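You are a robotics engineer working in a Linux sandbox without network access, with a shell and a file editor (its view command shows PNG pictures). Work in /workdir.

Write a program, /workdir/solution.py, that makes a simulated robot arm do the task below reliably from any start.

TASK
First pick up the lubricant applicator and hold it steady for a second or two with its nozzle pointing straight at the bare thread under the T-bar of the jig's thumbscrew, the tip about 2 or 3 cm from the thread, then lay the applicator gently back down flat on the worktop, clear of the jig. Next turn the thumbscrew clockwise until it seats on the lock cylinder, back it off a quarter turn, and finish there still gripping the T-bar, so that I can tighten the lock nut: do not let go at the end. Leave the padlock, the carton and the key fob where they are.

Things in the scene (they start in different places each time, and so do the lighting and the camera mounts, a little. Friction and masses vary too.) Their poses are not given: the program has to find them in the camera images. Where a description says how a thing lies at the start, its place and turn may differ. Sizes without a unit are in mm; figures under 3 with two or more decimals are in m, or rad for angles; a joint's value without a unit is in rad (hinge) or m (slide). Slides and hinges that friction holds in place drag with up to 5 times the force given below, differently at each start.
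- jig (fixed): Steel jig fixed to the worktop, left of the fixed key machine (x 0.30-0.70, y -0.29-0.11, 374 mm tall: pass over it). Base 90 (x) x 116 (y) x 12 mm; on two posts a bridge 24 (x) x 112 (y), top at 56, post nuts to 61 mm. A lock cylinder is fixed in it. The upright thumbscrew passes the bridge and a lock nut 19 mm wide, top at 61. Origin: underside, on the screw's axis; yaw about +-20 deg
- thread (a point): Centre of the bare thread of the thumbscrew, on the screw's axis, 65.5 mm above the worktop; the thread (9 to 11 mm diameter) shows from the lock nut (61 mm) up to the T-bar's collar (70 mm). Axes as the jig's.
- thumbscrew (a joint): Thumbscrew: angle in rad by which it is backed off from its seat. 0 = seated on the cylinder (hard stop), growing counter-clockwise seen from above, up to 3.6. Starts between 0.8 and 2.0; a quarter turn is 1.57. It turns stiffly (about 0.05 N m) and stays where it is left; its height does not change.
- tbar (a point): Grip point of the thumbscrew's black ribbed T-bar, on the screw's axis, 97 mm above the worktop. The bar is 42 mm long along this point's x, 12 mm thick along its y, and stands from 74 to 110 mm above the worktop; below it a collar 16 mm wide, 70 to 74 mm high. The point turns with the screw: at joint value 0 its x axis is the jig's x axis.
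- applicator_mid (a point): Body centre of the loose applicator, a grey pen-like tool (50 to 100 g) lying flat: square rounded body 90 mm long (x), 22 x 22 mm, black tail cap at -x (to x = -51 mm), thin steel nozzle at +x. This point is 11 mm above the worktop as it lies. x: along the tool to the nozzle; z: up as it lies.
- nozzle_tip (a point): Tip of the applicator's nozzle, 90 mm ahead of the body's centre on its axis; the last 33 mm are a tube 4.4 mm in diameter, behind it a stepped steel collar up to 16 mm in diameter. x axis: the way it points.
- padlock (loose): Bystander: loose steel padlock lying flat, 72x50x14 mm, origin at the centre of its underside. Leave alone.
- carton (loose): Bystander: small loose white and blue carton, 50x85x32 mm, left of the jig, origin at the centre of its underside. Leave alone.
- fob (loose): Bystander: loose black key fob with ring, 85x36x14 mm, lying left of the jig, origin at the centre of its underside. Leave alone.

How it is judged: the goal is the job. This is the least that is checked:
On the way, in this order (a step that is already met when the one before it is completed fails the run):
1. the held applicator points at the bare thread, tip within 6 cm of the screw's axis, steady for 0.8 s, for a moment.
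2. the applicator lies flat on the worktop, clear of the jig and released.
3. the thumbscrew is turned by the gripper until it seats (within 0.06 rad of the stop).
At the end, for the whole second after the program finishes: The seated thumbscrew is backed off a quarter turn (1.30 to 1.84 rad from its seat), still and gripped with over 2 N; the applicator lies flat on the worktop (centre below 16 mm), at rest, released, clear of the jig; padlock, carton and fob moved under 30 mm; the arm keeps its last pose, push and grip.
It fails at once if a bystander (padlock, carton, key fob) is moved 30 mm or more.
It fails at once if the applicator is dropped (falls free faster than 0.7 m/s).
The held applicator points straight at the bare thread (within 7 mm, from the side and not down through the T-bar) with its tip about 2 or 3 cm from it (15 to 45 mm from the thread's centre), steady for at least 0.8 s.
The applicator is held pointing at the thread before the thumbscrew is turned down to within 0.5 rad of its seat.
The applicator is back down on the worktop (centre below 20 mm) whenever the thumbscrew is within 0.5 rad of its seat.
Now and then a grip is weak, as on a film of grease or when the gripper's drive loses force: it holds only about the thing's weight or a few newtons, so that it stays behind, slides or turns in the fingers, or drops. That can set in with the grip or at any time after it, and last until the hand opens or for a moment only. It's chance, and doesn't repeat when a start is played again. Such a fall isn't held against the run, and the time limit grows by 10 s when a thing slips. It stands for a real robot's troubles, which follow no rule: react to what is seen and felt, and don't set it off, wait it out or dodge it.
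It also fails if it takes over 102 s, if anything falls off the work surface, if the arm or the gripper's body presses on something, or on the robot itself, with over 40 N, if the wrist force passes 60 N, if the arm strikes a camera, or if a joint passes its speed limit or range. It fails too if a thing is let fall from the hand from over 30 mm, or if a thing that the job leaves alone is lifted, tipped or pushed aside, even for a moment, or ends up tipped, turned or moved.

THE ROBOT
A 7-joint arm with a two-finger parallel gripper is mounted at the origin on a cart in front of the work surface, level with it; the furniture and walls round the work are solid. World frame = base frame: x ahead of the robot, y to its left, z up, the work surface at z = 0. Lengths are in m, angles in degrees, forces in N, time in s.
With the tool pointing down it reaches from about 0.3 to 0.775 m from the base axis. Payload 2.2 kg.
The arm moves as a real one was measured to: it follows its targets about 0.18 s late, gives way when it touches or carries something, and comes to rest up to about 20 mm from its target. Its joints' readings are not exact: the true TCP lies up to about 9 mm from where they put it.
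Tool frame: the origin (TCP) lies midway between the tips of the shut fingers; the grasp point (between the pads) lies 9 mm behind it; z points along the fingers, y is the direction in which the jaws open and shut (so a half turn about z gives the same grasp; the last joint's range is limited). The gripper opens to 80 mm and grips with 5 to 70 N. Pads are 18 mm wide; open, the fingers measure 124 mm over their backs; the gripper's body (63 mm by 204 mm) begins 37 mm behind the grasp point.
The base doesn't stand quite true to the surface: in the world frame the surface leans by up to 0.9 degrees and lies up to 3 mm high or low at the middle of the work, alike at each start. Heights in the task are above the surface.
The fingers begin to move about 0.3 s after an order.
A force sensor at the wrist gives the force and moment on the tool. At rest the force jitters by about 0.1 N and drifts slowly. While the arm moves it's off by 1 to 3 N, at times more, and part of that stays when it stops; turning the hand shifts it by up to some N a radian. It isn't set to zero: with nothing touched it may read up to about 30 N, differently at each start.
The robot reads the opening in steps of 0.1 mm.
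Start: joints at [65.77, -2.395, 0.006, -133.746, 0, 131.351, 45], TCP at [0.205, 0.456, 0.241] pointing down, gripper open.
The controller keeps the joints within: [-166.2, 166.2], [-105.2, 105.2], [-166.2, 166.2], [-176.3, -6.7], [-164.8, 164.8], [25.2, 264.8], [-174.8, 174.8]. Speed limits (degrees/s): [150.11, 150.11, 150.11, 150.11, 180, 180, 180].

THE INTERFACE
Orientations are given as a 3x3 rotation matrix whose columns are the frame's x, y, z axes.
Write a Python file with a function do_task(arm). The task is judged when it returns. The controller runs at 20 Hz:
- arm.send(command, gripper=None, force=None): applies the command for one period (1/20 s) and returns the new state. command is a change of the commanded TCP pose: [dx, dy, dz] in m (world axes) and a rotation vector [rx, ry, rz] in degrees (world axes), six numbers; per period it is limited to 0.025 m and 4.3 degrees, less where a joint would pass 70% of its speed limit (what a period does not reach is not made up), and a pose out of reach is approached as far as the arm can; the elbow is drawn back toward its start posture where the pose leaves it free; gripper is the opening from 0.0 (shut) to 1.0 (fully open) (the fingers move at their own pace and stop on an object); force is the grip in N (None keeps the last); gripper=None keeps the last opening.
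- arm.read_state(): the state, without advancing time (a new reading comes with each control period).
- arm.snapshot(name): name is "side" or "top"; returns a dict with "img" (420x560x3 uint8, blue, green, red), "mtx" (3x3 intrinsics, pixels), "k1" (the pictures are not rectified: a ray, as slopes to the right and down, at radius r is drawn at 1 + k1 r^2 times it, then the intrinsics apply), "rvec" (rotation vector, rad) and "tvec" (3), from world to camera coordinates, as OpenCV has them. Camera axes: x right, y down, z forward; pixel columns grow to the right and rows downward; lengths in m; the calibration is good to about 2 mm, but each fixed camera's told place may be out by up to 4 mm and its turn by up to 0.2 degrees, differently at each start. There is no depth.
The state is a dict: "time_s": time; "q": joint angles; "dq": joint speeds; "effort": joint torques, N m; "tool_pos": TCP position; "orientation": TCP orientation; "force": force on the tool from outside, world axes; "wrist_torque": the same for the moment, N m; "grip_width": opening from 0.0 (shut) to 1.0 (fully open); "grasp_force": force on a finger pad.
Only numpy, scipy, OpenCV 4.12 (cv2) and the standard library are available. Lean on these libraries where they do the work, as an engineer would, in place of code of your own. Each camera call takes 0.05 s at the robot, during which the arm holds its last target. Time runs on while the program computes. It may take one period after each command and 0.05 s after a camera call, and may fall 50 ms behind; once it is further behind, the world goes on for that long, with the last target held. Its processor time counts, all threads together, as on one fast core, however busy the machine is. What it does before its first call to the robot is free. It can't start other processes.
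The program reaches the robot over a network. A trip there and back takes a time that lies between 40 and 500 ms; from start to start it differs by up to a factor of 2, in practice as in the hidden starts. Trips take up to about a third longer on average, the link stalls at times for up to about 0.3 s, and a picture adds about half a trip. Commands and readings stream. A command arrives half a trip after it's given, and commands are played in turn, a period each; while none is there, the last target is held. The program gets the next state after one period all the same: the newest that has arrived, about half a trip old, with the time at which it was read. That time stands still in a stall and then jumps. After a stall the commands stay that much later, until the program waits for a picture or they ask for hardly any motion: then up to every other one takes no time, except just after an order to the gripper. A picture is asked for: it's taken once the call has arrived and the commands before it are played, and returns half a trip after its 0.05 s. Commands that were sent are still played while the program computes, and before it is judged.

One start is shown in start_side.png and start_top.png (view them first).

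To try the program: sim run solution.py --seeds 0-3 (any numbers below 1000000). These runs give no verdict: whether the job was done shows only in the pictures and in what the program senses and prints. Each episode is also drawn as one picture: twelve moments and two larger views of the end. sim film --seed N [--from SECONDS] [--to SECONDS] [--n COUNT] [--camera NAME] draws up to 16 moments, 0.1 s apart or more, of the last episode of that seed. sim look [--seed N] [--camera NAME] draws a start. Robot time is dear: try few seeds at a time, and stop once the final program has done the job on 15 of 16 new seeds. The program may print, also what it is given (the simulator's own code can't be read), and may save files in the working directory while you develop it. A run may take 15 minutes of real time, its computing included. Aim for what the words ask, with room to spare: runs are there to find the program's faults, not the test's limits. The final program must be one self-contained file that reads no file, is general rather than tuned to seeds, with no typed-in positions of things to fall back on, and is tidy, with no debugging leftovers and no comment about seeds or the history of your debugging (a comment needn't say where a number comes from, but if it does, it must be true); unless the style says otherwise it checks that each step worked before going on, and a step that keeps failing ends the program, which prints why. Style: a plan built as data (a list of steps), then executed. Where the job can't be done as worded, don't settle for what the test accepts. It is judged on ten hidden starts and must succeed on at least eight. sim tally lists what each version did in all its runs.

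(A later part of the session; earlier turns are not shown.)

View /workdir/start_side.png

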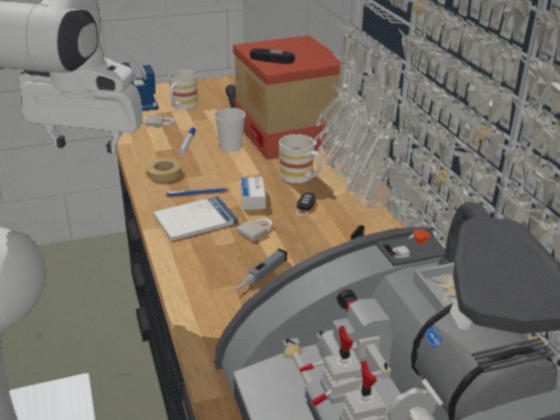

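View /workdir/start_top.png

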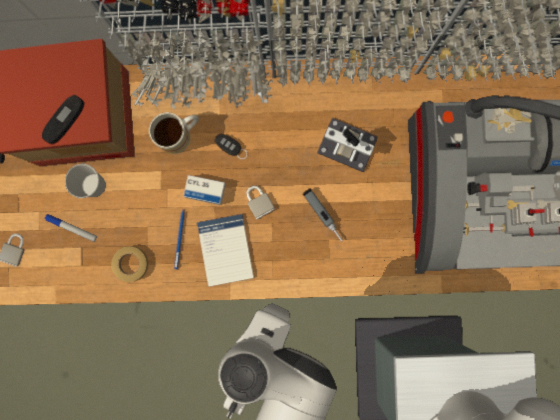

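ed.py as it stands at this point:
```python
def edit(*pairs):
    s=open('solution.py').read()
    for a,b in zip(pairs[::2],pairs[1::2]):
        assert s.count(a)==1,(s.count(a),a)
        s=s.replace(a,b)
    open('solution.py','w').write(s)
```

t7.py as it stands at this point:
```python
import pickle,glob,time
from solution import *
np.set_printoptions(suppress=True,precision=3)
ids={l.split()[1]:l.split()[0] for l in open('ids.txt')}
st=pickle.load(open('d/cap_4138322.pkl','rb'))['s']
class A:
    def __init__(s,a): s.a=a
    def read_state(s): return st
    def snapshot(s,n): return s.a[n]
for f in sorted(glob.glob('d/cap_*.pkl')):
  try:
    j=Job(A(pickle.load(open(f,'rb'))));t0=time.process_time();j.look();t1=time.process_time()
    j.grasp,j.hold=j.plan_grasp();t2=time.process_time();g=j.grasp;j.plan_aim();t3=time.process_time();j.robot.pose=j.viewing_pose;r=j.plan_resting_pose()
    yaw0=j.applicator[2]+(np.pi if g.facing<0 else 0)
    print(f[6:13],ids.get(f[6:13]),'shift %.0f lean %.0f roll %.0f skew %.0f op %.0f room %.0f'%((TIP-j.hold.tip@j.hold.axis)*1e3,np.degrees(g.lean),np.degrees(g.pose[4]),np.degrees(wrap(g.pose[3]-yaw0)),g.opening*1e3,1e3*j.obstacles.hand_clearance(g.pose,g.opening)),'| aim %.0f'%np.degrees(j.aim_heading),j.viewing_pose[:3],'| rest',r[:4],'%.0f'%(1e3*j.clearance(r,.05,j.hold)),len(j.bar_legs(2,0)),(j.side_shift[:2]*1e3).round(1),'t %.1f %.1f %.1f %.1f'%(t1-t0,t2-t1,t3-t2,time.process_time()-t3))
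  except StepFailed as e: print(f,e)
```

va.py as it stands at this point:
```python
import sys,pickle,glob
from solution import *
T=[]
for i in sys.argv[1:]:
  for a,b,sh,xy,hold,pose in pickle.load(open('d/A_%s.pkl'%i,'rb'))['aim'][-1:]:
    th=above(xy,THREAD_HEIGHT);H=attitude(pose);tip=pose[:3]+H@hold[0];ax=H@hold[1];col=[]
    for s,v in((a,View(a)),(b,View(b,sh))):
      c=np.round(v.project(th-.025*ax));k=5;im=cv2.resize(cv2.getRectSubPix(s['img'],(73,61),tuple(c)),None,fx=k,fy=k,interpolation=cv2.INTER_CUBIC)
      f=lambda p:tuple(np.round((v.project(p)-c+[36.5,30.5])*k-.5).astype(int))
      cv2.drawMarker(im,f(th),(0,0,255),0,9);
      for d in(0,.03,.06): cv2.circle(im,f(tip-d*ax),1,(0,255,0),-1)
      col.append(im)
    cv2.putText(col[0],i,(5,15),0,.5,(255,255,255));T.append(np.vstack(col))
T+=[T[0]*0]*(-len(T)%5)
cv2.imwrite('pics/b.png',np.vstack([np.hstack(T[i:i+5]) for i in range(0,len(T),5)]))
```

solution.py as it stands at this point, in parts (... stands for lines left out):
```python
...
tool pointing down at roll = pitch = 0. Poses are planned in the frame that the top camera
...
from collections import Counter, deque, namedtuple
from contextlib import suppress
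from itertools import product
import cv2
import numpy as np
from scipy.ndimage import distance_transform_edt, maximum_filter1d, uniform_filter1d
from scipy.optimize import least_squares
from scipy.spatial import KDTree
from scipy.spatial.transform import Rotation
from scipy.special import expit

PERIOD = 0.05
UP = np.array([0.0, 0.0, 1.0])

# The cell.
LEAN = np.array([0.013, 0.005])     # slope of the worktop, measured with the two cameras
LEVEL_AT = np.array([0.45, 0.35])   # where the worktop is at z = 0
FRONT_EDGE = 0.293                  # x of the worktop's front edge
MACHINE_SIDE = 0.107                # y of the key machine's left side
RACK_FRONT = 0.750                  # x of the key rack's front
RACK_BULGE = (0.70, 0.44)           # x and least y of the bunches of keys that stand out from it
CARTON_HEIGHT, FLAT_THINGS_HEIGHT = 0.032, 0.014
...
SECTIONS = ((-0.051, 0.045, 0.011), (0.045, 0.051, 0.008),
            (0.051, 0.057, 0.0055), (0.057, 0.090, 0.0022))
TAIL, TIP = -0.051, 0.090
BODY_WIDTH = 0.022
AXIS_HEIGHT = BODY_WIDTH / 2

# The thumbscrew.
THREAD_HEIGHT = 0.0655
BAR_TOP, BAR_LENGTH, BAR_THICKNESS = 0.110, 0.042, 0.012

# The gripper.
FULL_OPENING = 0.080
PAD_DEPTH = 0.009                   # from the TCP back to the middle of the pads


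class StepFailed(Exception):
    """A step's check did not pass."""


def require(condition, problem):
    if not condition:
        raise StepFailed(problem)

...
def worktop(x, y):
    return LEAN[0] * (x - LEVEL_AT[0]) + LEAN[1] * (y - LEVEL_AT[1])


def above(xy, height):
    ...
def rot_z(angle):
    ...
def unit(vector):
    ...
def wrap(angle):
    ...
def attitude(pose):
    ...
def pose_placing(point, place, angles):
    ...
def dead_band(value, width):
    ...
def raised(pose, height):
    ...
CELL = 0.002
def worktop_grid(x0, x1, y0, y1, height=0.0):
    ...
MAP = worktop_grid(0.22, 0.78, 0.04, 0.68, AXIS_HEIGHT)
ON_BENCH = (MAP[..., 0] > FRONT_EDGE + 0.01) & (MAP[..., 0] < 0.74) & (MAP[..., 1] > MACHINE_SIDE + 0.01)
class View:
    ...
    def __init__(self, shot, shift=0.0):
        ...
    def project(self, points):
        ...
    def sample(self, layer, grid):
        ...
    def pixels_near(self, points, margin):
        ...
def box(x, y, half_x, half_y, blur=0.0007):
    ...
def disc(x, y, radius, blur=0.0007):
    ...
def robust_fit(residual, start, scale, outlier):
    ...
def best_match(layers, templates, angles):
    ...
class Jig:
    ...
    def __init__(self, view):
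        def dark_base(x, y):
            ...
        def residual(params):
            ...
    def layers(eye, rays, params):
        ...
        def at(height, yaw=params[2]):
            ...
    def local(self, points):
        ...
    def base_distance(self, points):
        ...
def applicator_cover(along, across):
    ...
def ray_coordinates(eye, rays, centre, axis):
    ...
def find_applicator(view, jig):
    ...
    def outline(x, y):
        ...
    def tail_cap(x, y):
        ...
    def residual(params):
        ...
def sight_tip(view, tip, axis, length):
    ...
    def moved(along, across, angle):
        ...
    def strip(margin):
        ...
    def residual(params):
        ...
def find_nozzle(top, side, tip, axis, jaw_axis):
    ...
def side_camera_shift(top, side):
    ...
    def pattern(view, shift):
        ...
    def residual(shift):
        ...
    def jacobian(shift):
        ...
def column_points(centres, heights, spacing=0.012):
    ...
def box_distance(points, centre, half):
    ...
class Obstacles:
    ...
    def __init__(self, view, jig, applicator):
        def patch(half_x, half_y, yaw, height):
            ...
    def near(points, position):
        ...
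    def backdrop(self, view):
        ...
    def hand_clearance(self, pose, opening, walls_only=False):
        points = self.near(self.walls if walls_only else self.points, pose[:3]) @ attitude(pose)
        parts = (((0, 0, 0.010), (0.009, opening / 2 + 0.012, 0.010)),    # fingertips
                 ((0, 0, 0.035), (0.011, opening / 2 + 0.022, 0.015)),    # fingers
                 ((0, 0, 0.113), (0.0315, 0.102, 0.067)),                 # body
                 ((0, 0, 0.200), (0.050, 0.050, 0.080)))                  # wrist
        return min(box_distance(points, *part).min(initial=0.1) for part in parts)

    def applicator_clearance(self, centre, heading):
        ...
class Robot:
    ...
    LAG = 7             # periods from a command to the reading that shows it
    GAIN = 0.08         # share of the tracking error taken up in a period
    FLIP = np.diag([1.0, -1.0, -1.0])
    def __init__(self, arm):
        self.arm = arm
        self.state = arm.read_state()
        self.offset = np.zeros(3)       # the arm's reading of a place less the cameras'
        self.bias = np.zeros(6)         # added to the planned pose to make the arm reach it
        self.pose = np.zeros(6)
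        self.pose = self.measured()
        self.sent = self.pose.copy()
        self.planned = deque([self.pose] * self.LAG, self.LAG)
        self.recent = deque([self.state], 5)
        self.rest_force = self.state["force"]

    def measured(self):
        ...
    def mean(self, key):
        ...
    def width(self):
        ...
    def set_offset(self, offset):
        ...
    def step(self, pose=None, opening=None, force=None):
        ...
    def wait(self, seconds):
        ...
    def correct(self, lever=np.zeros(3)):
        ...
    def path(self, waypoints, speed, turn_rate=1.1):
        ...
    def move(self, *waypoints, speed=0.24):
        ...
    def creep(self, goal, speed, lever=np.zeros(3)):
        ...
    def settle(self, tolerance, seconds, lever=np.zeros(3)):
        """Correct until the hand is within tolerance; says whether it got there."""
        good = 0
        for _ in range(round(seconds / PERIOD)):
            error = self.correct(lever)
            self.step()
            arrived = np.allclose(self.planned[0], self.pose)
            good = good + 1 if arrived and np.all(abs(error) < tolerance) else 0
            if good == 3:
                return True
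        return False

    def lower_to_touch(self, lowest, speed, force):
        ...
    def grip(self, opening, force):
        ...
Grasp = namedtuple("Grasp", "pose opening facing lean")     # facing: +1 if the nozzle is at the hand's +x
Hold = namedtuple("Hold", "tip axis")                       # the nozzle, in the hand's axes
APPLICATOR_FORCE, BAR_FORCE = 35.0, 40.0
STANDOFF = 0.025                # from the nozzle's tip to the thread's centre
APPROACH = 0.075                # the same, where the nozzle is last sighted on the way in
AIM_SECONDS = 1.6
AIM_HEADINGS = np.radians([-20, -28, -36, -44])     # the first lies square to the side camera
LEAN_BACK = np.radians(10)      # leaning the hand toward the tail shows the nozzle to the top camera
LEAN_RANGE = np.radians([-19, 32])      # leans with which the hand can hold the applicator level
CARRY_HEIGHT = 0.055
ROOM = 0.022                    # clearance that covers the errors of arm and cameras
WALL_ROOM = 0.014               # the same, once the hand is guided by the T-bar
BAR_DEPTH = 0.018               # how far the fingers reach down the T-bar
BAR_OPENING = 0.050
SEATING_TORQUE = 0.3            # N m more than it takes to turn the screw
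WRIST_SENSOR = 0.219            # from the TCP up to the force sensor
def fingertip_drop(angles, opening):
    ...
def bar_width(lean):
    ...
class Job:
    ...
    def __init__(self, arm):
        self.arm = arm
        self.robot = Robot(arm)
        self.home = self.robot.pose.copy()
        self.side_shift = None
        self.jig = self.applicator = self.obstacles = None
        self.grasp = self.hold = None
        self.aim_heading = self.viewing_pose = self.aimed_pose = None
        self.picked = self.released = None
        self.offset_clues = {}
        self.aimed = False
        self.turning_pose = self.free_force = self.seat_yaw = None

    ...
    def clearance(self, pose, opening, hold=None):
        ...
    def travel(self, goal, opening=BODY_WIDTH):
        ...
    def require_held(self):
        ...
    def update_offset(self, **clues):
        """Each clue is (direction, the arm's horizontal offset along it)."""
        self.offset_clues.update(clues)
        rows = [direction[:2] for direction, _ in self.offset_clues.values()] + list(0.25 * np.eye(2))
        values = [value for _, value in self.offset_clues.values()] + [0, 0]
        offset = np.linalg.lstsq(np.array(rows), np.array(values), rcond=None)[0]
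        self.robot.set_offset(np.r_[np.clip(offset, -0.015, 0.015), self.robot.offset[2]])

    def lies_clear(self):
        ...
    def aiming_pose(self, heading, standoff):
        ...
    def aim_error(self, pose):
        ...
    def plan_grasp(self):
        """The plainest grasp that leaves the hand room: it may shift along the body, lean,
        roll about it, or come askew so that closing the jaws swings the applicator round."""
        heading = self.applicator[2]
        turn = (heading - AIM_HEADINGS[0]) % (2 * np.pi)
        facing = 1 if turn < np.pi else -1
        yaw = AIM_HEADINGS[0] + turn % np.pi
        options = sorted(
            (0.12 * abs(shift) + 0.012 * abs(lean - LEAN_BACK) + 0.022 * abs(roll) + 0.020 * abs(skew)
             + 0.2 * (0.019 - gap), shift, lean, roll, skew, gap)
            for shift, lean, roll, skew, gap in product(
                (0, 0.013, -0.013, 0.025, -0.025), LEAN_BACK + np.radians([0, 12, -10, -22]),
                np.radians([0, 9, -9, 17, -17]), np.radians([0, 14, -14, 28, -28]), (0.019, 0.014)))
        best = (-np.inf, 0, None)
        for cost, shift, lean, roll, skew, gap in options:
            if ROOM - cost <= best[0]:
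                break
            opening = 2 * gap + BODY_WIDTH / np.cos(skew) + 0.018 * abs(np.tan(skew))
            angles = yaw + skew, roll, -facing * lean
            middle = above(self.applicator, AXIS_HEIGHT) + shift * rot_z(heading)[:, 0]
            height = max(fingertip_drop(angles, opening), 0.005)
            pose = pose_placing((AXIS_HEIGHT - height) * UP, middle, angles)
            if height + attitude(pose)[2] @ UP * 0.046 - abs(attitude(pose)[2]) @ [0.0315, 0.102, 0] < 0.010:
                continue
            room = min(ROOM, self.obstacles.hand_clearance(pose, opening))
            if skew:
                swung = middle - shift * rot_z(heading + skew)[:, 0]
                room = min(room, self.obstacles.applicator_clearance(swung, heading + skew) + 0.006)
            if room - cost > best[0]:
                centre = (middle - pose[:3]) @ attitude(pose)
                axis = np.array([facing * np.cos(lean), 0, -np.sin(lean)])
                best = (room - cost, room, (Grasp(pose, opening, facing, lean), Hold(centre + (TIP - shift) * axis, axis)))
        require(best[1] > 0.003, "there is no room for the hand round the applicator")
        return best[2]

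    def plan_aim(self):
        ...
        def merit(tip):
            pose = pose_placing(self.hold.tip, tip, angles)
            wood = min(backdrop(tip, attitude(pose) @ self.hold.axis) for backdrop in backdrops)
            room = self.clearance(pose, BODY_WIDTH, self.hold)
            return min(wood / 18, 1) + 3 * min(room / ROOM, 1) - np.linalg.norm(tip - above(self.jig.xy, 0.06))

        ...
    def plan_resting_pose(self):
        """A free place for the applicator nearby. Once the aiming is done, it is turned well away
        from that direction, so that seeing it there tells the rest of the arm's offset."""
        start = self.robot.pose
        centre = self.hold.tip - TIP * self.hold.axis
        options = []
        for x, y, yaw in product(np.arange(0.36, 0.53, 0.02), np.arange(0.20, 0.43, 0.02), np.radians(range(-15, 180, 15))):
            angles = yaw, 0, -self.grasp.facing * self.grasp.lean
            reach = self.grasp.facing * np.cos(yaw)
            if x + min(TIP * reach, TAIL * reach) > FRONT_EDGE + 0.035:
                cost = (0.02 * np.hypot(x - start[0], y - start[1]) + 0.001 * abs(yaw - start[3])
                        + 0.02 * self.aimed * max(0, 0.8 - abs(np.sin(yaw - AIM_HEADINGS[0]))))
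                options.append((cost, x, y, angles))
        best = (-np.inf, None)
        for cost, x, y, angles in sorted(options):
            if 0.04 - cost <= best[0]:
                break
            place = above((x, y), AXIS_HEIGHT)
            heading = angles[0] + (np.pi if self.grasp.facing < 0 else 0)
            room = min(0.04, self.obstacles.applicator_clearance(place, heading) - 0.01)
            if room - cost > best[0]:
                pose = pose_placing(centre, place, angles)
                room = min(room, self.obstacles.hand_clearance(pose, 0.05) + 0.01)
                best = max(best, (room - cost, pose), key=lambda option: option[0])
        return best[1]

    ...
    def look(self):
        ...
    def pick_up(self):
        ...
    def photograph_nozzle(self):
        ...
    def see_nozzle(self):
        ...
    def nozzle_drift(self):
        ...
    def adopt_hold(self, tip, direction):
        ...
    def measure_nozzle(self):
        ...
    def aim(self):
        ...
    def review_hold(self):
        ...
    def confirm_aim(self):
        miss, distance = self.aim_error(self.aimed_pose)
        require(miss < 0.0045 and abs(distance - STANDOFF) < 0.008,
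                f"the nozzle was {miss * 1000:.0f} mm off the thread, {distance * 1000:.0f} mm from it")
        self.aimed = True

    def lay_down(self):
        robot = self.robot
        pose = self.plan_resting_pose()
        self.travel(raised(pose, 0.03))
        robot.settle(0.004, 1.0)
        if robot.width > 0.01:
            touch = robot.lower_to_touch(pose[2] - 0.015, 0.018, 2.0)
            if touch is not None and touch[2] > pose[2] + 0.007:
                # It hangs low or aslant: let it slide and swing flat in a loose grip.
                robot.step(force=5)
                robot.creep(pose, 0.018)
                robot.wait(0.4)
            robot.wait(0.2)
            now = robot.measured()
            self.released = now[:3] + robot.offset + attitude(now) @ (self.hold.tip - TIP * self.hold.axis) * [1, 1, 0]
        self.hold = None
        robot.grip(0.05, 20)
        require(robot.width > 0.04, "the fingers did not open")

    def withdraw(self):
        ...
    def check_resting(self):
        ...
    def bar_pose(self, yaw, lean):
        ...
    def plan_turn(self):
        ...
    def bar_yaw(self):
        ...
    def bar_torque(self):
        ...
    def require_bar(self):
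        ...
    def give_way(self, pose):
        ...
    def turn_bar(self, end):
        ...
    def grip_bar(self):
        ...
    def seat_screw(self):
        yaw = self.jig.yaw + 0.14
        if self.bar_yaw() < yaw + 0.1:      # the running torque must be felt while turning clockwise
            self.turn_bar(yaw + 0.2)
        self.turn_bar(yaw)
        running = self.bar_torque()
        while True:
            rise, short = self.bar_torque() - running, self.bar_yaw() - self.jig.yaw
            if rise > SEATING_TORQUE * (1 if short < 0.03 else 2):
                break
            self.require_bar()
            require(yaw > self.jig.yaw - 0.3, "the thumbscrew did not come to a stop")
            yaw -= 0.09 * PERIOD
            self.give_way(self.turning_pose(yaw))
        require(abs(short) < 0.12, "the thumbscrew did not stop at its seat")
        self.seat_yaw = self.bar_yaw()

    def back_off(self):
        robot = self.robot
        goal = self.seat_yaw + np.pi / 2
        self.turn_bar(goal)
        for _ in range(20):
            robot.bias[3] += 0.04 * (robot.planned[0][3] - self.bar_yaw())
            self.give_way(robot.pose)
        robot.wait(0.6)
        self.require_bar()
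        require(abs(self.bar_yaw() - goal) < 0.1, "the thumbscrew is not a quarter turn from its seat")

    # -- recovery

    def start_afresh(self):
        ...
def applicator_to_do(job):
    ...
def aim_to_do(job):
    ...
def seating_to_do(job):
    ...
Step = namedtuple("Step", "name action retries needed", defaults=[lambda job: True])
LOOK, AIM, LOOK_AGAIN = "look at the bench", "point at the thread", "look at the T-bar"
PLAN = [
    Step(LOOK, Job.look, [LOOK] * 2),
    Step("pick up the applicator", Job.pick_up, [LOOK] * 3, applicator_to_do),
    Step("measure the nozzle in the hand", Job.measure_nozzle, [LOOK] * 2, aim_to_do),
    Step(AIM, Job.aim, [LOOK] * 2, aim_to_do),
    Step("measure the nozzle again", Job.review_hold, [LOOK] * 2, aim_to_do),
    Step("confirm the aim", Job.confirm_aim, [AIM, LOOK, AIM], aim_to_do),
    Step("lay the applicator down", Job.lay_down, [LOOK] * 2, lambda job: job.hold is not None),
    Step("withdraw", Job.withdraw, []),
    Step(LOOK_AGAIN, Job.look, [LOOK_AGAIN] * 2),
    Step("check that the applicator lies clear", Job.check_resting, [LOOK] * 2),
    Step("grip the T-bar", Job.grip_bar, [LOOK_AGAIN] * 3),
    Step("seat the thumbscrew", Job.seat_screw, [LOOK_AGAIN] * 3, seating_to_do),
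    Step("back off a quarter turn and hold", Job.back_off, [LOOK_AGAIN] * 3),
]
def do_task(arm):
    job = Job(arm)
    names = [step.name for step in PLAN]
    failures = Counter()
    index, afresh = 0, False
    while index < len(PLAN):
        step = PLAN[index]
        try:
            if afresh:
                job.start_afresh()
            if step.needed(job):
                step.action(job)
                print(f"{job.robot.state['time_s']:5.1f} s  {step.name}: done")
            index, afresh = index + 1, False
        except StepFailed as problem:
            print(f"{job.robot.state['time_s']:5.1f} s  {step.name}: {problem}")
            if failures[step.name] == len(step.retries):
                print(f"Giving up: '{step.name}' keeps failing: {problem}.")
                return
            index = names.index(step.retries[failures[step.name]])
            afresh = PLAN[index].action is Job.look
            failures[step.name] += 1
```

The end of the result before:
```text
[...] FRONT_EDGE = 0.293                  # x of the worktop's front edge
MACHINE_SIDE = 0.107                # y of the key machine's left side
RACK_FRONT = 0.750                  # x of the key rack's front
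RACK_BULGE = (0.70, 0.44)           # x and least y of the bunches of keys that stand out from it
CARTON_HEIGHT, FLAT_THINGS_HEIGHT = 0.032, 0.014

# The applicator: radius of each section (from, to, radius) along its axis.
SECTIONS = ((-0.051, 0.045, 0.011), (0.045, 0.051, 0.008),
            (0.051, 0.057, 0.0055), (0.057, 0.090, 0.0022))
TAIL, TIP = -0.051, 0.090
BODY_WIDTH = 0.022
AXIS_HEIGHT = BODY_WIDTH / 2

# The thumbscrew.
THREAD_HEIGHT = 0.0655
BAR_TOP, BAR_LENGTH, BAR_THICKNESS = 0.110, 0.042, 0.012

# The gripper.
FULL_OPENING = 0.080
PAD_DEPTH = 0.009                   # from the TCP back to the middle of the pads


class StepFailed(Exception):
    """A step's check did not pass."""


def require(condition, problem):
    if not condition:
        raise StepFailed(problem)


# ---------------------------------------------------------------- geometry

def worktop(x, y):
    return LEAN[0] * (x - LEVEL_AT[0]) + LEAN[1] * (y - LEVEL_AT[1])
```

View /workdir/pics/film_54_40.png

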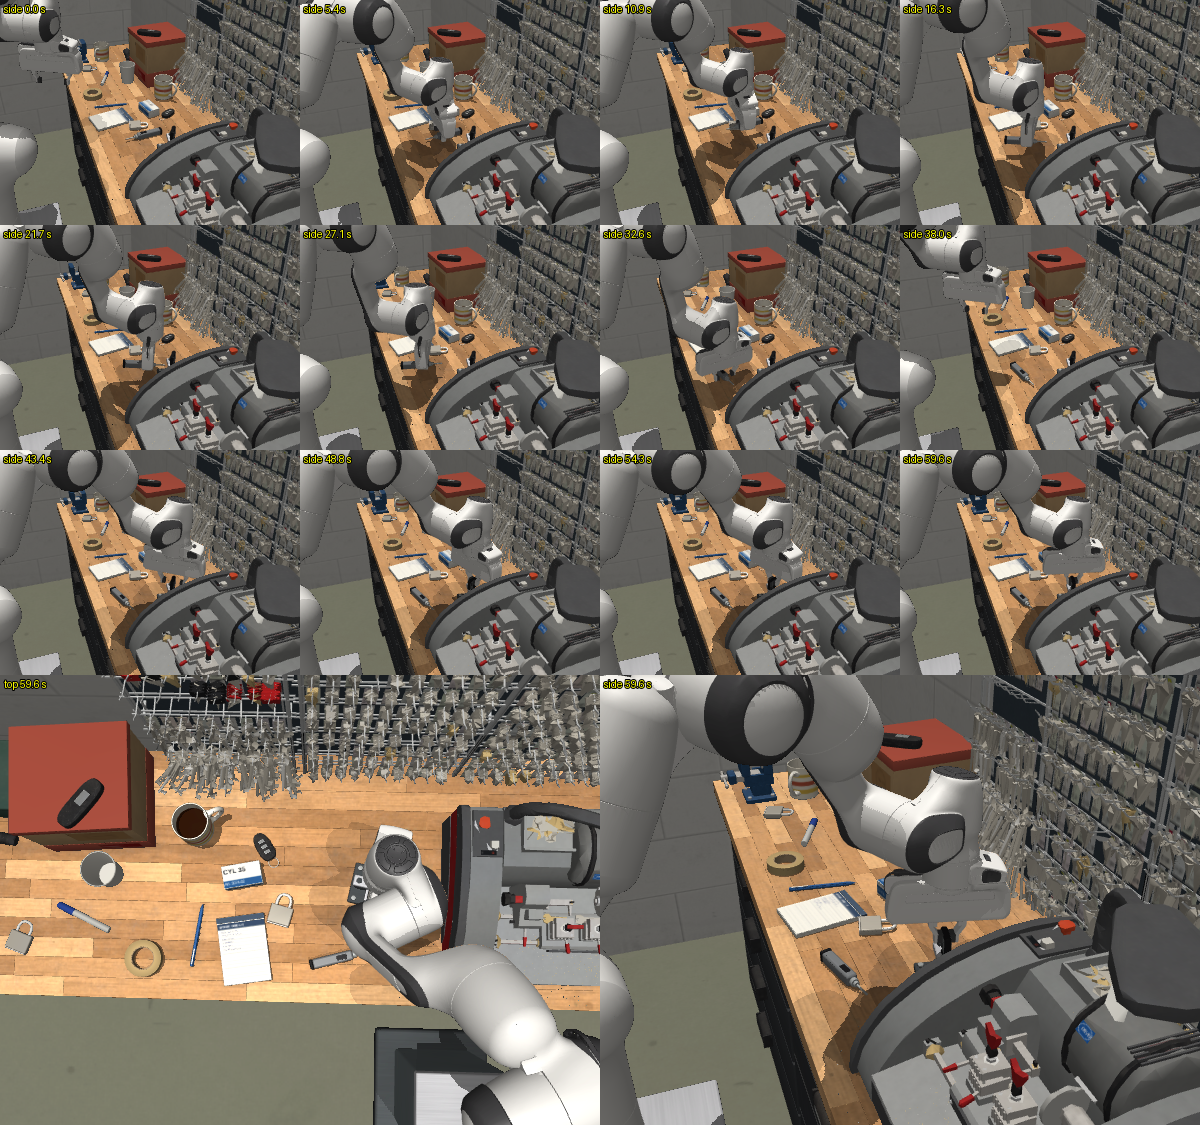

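```bash
cd /workdir; python3 - <<'E' || exit 1
from ed import edit
edit("LEAN = np.array([0.013, 0.005])     #","SLOPE = np.array([0.013, 0.005])    #",
"return LEAN[0] * (x - LEVEL_AT[0]) + LEAN[1] *","return SLOPE[0] * (x - LEVEL_AT[0]) + SLOPE[1] *",
'''PAD_DEPTH = 0.009                   # from the TCP back to the middle of the pads
''','''PAD_DEPTH = 0.009                   # from the TCP back to the middle of the pads
HAND_START = 0.046                  # from the TCP back to the gripper's body
HAND_HALF = (0.0315, 0.102)         # half the body's thickness and length
USUAL_OFFSET = np.array([0.004, 0.003, 0.0035])     # first guess at Robot.offset
''',
"((0, 0, 0.113), (0.0315, 0.102, 0.067)),                 # body","((0, 0, HAND_START + 0.067), (*HAND_HALF, 0.067)),       # body",
"            if height + attitude(pose)[2] @ UP * 0.046 - abs(attitude(pose)[2]) @ [0.0315, 0.102, 0] < 0.010:\n                continue\n",
"            upward = attitude(pose)[2]\n            if height + HAND_START * upward[2] - abs(upward[:2]) @ HAND_HALF < 0.010:\n                continue    # the hand's low end would come too near the worktop\n",
"self.offset = np.zeros(3)       #","self.offset = USUAL_OFFSET      #",
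"self.offset_clues.values()] + [0, 0]","self.offset_clues.values()] + list(0.25 * USUAL_OFFSET[:2])",
'''np.clip(offset, -0.015, 0.015)''','''np.clip(offset, -0.018, 0.018)''',
'''                best = (room - cost, room, (Grasp(pose, opening, facing, lean), Hold(centre + (TIP - shift) * axis, axis)))
''','''                hold = Hold(centre + (TIP - shift) * axis, axis)
                best = (room - cost, room, (Grasp(pose, opening, facing, lean), hold))
''',
'''        for x, y, yaw in product(np.arange(0.36, 0.53, 0.02), np.arange(0.20, 0.43, 0.02), np.radians(range(-15, 180, 15))):
''','''        for x, y, yaw in product(np.arange(0.36, 0.53, 0.02), np.arange(0.20, 0.43, 0.02),
                                 np.radians(range(-15, 180, 15))):
''',
'''            wood = min(backdrop(tip, attitude(pose) @ self.hold.axis) for backdrop in backdrops)
            room = self.clearance(pose, BODY_WIDTH, self.hold)
''','''            axis = attitude(pose) @ self.hold.axis
            wood = min(backdrop(tip, axis) for backdrop in backdrops)
            under_tail = tip[2] - (TIP - TAIL) * axis[2] - AXIS_HEIGHT - FLAT_THINGS_HEIGHT
            room = min(self.clearance(pose, BODY_WIDTH, self.hold), under_tail)
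''',
'''within tolerance; says whether it got there."""''','''within tolerance, for `seconds` at most."""''',
'''            if good == 3:
                return True
        return False
''','''            if good == 3:
                break
''',
"        self.side_shift = None\n","        self.top = self.side = self.side_shift = None\n",
'''        require(miss < 0.0045 and abs(distance - STANDOFF) < 0.008,
                f"the nozzle was {miss * 1000:.0f} mm off the thread, {distance * 1000:.0f} mm from it")
        self.aimed = True
''','''        finding = f"the nozzle pointed {miss * 1000:.1f} mm off the thread, from {distance * 1000:.0f} mm"
        require(miss < 0.0045 and abs(distance - STANDOFF) < 0.008, finding)
        self.aimed = True
        return finding
''',
'''        self.seat_yaw = self.bar_yaw()
''','''        self.seat_yaw = self.bar_yaw()
        return f"the torque rose by {rise:.2f} N m, {np.degrees(short):.1f} degrees from the jig's axis"
''',
'''"the thumbscrew is not a quarter turn from its seat")
''','''"the thumbscrew is not a quarter turn from its seat")
        turned = np.degrees(self.bar_yaw() - self.seat_yaw)
        return f"backed off {turned:.0f} degrees, gripping with {robot.mean('grasp_force'):.0f} N"
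''',
'''                step.action(job)
                print(f"{job.robot.state['time_s']:5.1f} s  {step.name}: done")''','''                finding = step.action(job)
                print(f"{job.robot.state['time_s']:5.1f} s  {step.name}: {finding or 'done'}")''',
'''{step.name}: {problem}")
            if''','''{step.name}: FAILED, {problem}")
            if''',
"            self.released = now[:3] + robot.offset + attitude(now) @ (self.hold.tip - TIP * self.hold.axis) * [1, 1, 0]","            self.released = now[:3] + robot.offset + attitude(now) @ (self.hold.tip - TIP * self.hold.axis)")
E
OMP_NUM_THREADS=1 python3 t7.py | grep -c shift
cat solution.py dev.py logw.py > devrun.py; for s in 100 101 102 103 104 105 22 28; do echo $s; done | xargs -P4 -I{} sh -c 'sim run devrun.py --seeds {} > o_{}.txt 2>&1'; for s in 100 101 102 103 104 105 22 28; do cat o_$s.txt; done | sed 's/array//g' | grep -vE ": done|printed|drawn|^1 run| aim \[|confirm_aim" | tee batch.txt; python3 va.py $(grep ID batch.txt | awk '{print $2}')
```

View /workdir/pics/b.png

```text
0
seed 100: ran (55.62 s, 0.95 s of it while the program computed)
  peaks (forces smoothed over 0.04 s; joint_speed as a share of its limit): {'wrist_N': 12.72, 'joint_speed': 0.29}
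           pick_up (([413. , 301.5,   4.4]), ([79.2,  0. , 10. ]), 'w', 22.0, 'off', ([4. , 3. , 3.8]), 'tip', ([-88.6,  -0. ,  -8.9]))
           adopt_hold ('tip', ([-86.2,   0.3,  -9.2]), 'sag -1.4', 'off', ([6.8, 8. , 3.8]))
           drift [ 0.2  0.7 -0.1] moved [ 99.6 -23.4  10. ]
           adopt_hold ('tip', ([-86. ,   0.5,  -9.9]), 'sag -2.7', 'off', ([6.8, 8. , 3.8]))
     24.3 s  confirm the aim: the nozzle pointed 2.0 mm off the thread, from 24 mm
           check_resting ('off', ([5.6, 8.5, 3.8]), ([382.5, 299.9, 284.8]))
           seat_screw ('seat-jig -1.5', ([627.7, 211.5]), 'F', ([ 1.1, -4. , -2.1]), 'at', ([  5.8, -11.5]))
     49.0 s  seat the thumbscrew: the torque rose by 0.32 N m, -1.5 degrees from the jig's axis
           back_off ('turn 88.3', 'F', ([-2.6,  0.7,  2.2]), 13.3, 38)
     54.0 s  back off a quarter turn and hold: backed off 90 degrees, gripping with 38 N
    ID 3722010
seed 101: ran (74.15 s, 1.33 s of it while the program computed)
  peaks (forces smoothed over 0.04 s; joint_speed as a share of its limit): {'wrist_N': 15.26, 'joint_speed': 0.43}
           pick_up (([457.2, 324.9,   5. ]), ([151.4,   0. ,  10. ]), 'w', 21.9, 'off', ([4. , 3. , 4.3]), 'tip', ([-88.6,  -0. ,  -8.9]))
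           adopt_hold ('tip', ([-85.6,   0.1,  -7.6]), 'sag -2.1', 'off', ([5.1, 5.5, 4.3]))
    hook 'NoneType' object is not subscriptable
     14.6 s  point at the thread: FAILED, the grip on the applicator is weak
           pick_up (([428.7, 285.8,   4.5]), ([-18.2,   0. , -10. ]), 'w', 21.9, 'off', ([5.1, 5.5, 3.6]), 'tip', ([88.6,  0. , -9.4]))
           adopt_hold ('tip', ([85.2, -0. , -7.2]), 'sag -0.3', 'off', ([4.2, 3.4, 3.6]))
           drift [ 0.2  0.4 -0. ] moved [ 58.  -33.5   5.6]
           adopt_hold ('tip', ([85. , -0.2, -7.1]), 'sag -0.7', 'off', ([4.2, 3.4, 3.6]))
     45.7 s  confirm the aim: the nozzle pointed 1.7 mm off the thread, from 26 mm
           check_resting ('off', ([4.2, 3.4, 3.6]), ([401.3, 321.7,  43.9]))
           seat_screw ('seat-jig 1.7', ([605. , 222.1]), 'F', ([ 1.3, -4.2, -1.6]), 'at', ([ 6.5, -9. ]))
     67.4 s  seat the thumbscrew: the torque rose by 0.46 N m, 1.7 degrees from the jig's axis
           back_off ('turn 93.2', 'F', ([-5.1,  0.6,  2.2]), 12.0, 41)
     72.5 s  back off a quarter turn and hold: backed off 91 degrees, gripping with 41 N
    ID 3811171
seed 102: ran (59.09 s, 0.92 s of it while the program computed)
  peaks (forces smoothed over 0.04 s; joint_speed as a share of its limit): {'wrist_N': 10.84, 'joint_speed': 0.33}
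           pick_up (([418.2, 310.2,   4.7]), ([-2.2,  0. ,  0. ]), 'w', 21.6, 'off', ([4. , 3. , 4.5]), 'tip', ([-65. ,   0. ,   4.9]))
           adopt_hold ('tip', ([-70.8,   0. ,   2.8]), 'sag -4.4', 'off', ([2.7, 4. , 4.5]))
           drift [ 0.1  0.2 -0.1] moved [ 16.8 161.7  -1.9]
           adopt_hold ('tip', ([-71.6,   0.3,   2.4]), 'sag -5.3', 'off', ([2.7, 4. , 4.5]))
     27.9 s  confirm the aim: the nozzle pointed 2.5 mm off the thread, from 22 mm
           check_resting ('off', ([-0.5,  3.7,  4.5]), ([365. , 285.2, 281.1]))
           seat_screw ('seat-jig 1.5', ([513.5, 393.8]), 'F', ([-0.8, -5.4,  3. ]), 'at', ([ 9.4, -7.8]))
     52.3 s  seat the thumbscrew: the torque rose by 0.30 N m, 1.5 degrees from the jig's axis
           back_off ('turn 93.3', 'F', ([-3.5,  1.2,  2.9]), 11.9, 41)
     57.4 s  back off a quarter turn and hold: backed off 92 degrees, gripping with 41 N
    ID 4370479
seed 103: ran (68.91 s, 1.2 s of it while the program computed)
  peaks (forces smoothed over 0.04 s; joint_speed as a share of its limit): {'wrist_N': 15.56, 'joint_speed': 0.46}
    hook 'NoneType' object has no attribute 'tip'
      9.2 s  pick up the applicator: FAILED, the grip on the applicator is weak
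           pick_up (([361.7, 249.2,   3.4]), ([ 59.7,   0. , -10. ]), 'w', 21.9, 'off', ([4. , 3. , 3.4]), 'tip', ([88.6, -0. , -9.4]))
           adopt_hold ('tip', ([78.1,  0.1, -7.5]), 'sag -1.1', 'off', ([ 5.4, -5. ,  3.4]))
           drift [-0.3 -0.9  0. ] moved [ 35.4 142.2   8.8]
           adopt_hold ('tip', ([80.7, -0.8, -6.9]), 'sag -0.9', 'off', ([ 5.4, -5. ,  3.4]))
     41.0 s  confirm the aim: the nozzle pointed 1.6 mm off the thread, from 22 mm
           check_resting ('off', ([ 3.9, -4.6,  3.4]), ([362.8, 259.8,  59.1]))
           seat_screw ('seat-jig -0.2', ([515.8, 360.3]), 'F', ([-2.3, -3.7,  3.6]), 'at', ([ 4.7, -1.8]))
     62.2 s  seat the thumbscrew: the torque rose by 0.33 N m, -0.2 degrees from the jig's axis
           back_off ('turn 90.6', 'F', ([-6.7, -3.3,  3.9]), 12.1, 41)
     67.3 s  back off a quarter turn and hold: backed off 91 degrees, gripping with 41 N
    ID 3965016
seed 104: ran (54.36 s, 0.96 s of it while the program computed)
  peaks (forces smoothed over 0.04 s; joint_speed as a share of its limit): {'wrist_N': 9.82, 'joint_speed': 0.54}
           pick_up (([383.1, 240.5,   3.6]), ([20.5,  0. , -0. ]), 'w', 21.8, 'off', ([4. , 3. , 3.3]), 'tip', ([90. ,  0. ,  6.9]))
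           adopt_hold ('tip', ([86.8, -0.4,  8.8]), 'sag -0.5', 'off', ([6.1, 5. , 3.3]))
           drift [0.2 0.5 0. ] moved [113.7 162.3  -6.8]
           adopt_hold ('tip', ([86.1, -0.2,  8.5]), 'sag -0.5', 'off', ([6.1, 5. , 3.3]))
     24.6 s  confirm the aim: the nozzle pointed 2.0 mm off the thread, from 25 mm
           check_resting ('off', ([9.9, 3.8, 3.3]), ([360.1, 267.6,  59. ]))
           seat_screw ('seat-jig 1.6', ([602.5, 376.8]), 'F', ([-1.9, -5.6,  2.1]), 'at', ([ 5.8, -6.4]))
     47.7 s  seat the thumbscrew: the torque rose by 0.37 N m, 1.6 degrees from the jig's axis
           back_off ('turn 91.9', 'F', ([-3.3, -0.7,  1.7]), 11.9, 41)
     52.8 s  back off a quarter turn and hold: backed off 90 degrees, gripping with 41 N
    ID 4172919
seed 105: ran (57.03 s, 1.07 s of it while the program computed)
  peaks (forces smoothed over 0.04 s; joint_speed as a share of its limit): {'wrist_N': 13.06, 'joint_speed': 0.35}
           pick_up (([454.9, 262.9,   4.7]), ([132.9,   0. ,  10. ]), 'w', 21.8, 'off', ([4., 3., 4.]), 'tip', ([-88.6,   0. ,  -8.9]))
           adopt_hold ('tip', ([-90.8,   0. ,  -9.4]), 'sag -2.4', 'off', ([2.3, 0.7, 4. ]))
           drift [ 0.1  0.6 -2.2] moved [71.1 85.2 10.9]
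           adopt_hold ('tip', ([-91.2,  -0.1,  -9.6]), 'sag -2.6', 'off', ([2.3, 0.7, 4. ]))
     28.2 s  confirm the aim: the nozzle pointed 1.5 mm off the thread, from 23 mm
           check_resting ('off', ([-0.3,  1.7,  4. ]), ([402.7, 324.5, 282.5]))
           seat_screw ('seat-jig 1.1', ([623.6, 338.8]), 'F', ([-0.8, -5.5,  2.5]), 'at', ([12.9, -8.7]))
     50.4 s  seat the thumbscrew: the torque rose by 0.35 N m, 1.1 degrees from the jig's axis
           back_off ('turn 91.8', 'F', ([-6.4, -0.7,  2.4]), 12.0, 41)
     55.5 s  back off a quarter turn and hold: backed off 91 degrees, gripping with 41 N
    ID 4380537
seed 22: ran (56.77 s, 1.02 s of it while the program computed)
  peaks (forces smoothed over 0.04 s; joint_speed as a share of its limit): {'wrist_N': 16.12, 'joint_speed': 0.46}
           pick_up (([451.5, 381.9,   5.6]), ([ -9.2,   0. , -12. ]), 'w', 21.9, 'off', ([4. , 3. , 4.3]), 'tip', ([-63.6,   0. ,  19.3]))
           adopt_hold ('tip', ([-65.5,   0.1,  19.1]), 'sag -2.2', 'off', ([5.1, 4. , 4.3]))
           drift [0. 0. 0.] moved [ 15.1  38.3 -18.6]
           adopt_hold ('tip', ([-65.3,   0.2,  18.9]), 'sag -2.2', 'off', ([5.1, 4. , 4.3]))
     26.5 s  confirm the aim: the nozzle pointed 1.3 mm off the thread, from 24 mm
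           check_resting ('off', ([4.8, 4. , 4.3]), ([381.1, 381.1, 284.4]))
           seat_screw ('seat-jig 0.5', ([512.3, 250.1]), 'F', ([-0.7, -1.7,  1.3]), 'at', ([ 5.6, -2.7]))
     49.9 s  seat the thumbscrew: the torque rose by 0.32 N m, 0.5 degrees from the jig's axis
           back_off ('turn 92.4', 'F', ([-4.4, -0.1,  2.5]), 11.9, 40)
     55.1 s  back off a quarter turn and hold: backed off 92 degrees, gripping with 40 N
    ID 3985675
seed 28: ran (75.16 s, 1.02 s of it while the program computed)
  peaks (forces smoothed over 0.04 s; joint_speed as a share of its limit): {'wrist_N': 13.27, 'joint_speed': 0.43}
           pick_up (([414.2, 368.3,   7.1]), ([29.4,  9. , 10. ]), 'w', 22.9, 'off', ([4. , 3. , 3.3]), 'tip', ([-64. ,  -0. ,  -9.2]))
     13.3 s  measure the nozzle in the hand: FAILED, the applicator is askew in the fingers
           pick_up (([424.5, 308. ,   4.5]), ([-17.8,   0. , -10. ]), 'w', 21.8, 'off', ([4. , 3. , 3.7]), 'tip', ([88.6,  0. , -9.2]))
           adopt_hold ('tip', ([86. ,  0.1, -8.1]), 'sag -1.5', 'off', ([3.4, 1.5, 3.7]))
           drift [ 0.2  0.5 -1.7] moved [ 44.1 112.2   8.7]
           adopt_hold ('tip', ([86. ,  0.1, -7.9]), 'sag -1.4', 'off', ([3.4, 1.5, 3.7]))
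     47.1 s  confirm the aim: the nozzle pointed 0.4 mm off the thread, from 25 mm
           check_resting ('off', ([5.6, 0.6, 3.7]), ([401.5, 325. ,  43.8]))
           seat_screw ('seat-jig 0.6', ([592. , 367.6]), 'F', ([-2.4, -4.1,  3.5]), 'at', ([ 6.5, -4.6]))
     68.6 s  seat the thumbscrew: the torque rose by 0.31 N m, 0.6 degrees from the jig's axis
           back_off ('turn 91.1', 'F', ([-6.1, -2. ,  3. ]), 12.1, 41)
     73.7 s  back off a quarter turn and hold: backed off 90 degrees, gripping with 41 N
    ID 3967757
Traceback (most recent call last):
  File "/workdir/t7.py", line 15, in <module>
    print(f[6:13],ids.get(f[6:13]),'shift %.0f lean %.0f roll %.0f skew %.0f op %.0f room %.0f'%((TIP-j.hold.tip@j.hold.axis)*1e3,np.degrees(g.lean),np.degrees(g.pose[4]),np.degrees(wrap(g.pose[3]-yaw0)),g.opening*1e3,1e3*j.obstacles.hand_clearance(g.pose,g.opening)),'| aim %.0f'%np.degrees(j.aim_heading),j.viewing_pose[:3],'| rest',r[:4],'%.0f'%(1e3*j.clearance(r,.05,j.hold)),len(j.bar_legs(2,0)),(j.side_shift[:2]*1e3).round(1),'t %.1f %.1f %.1f %.1f'%(t1-t0,t2-t1,t3-t2,time.process_time()-t3))
                                                                                                                                                                                                                                                                                                                                                                                                ^^^^^^^^^^
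AttributeError: 'Job' object has no attribute 'bar_legs'
```

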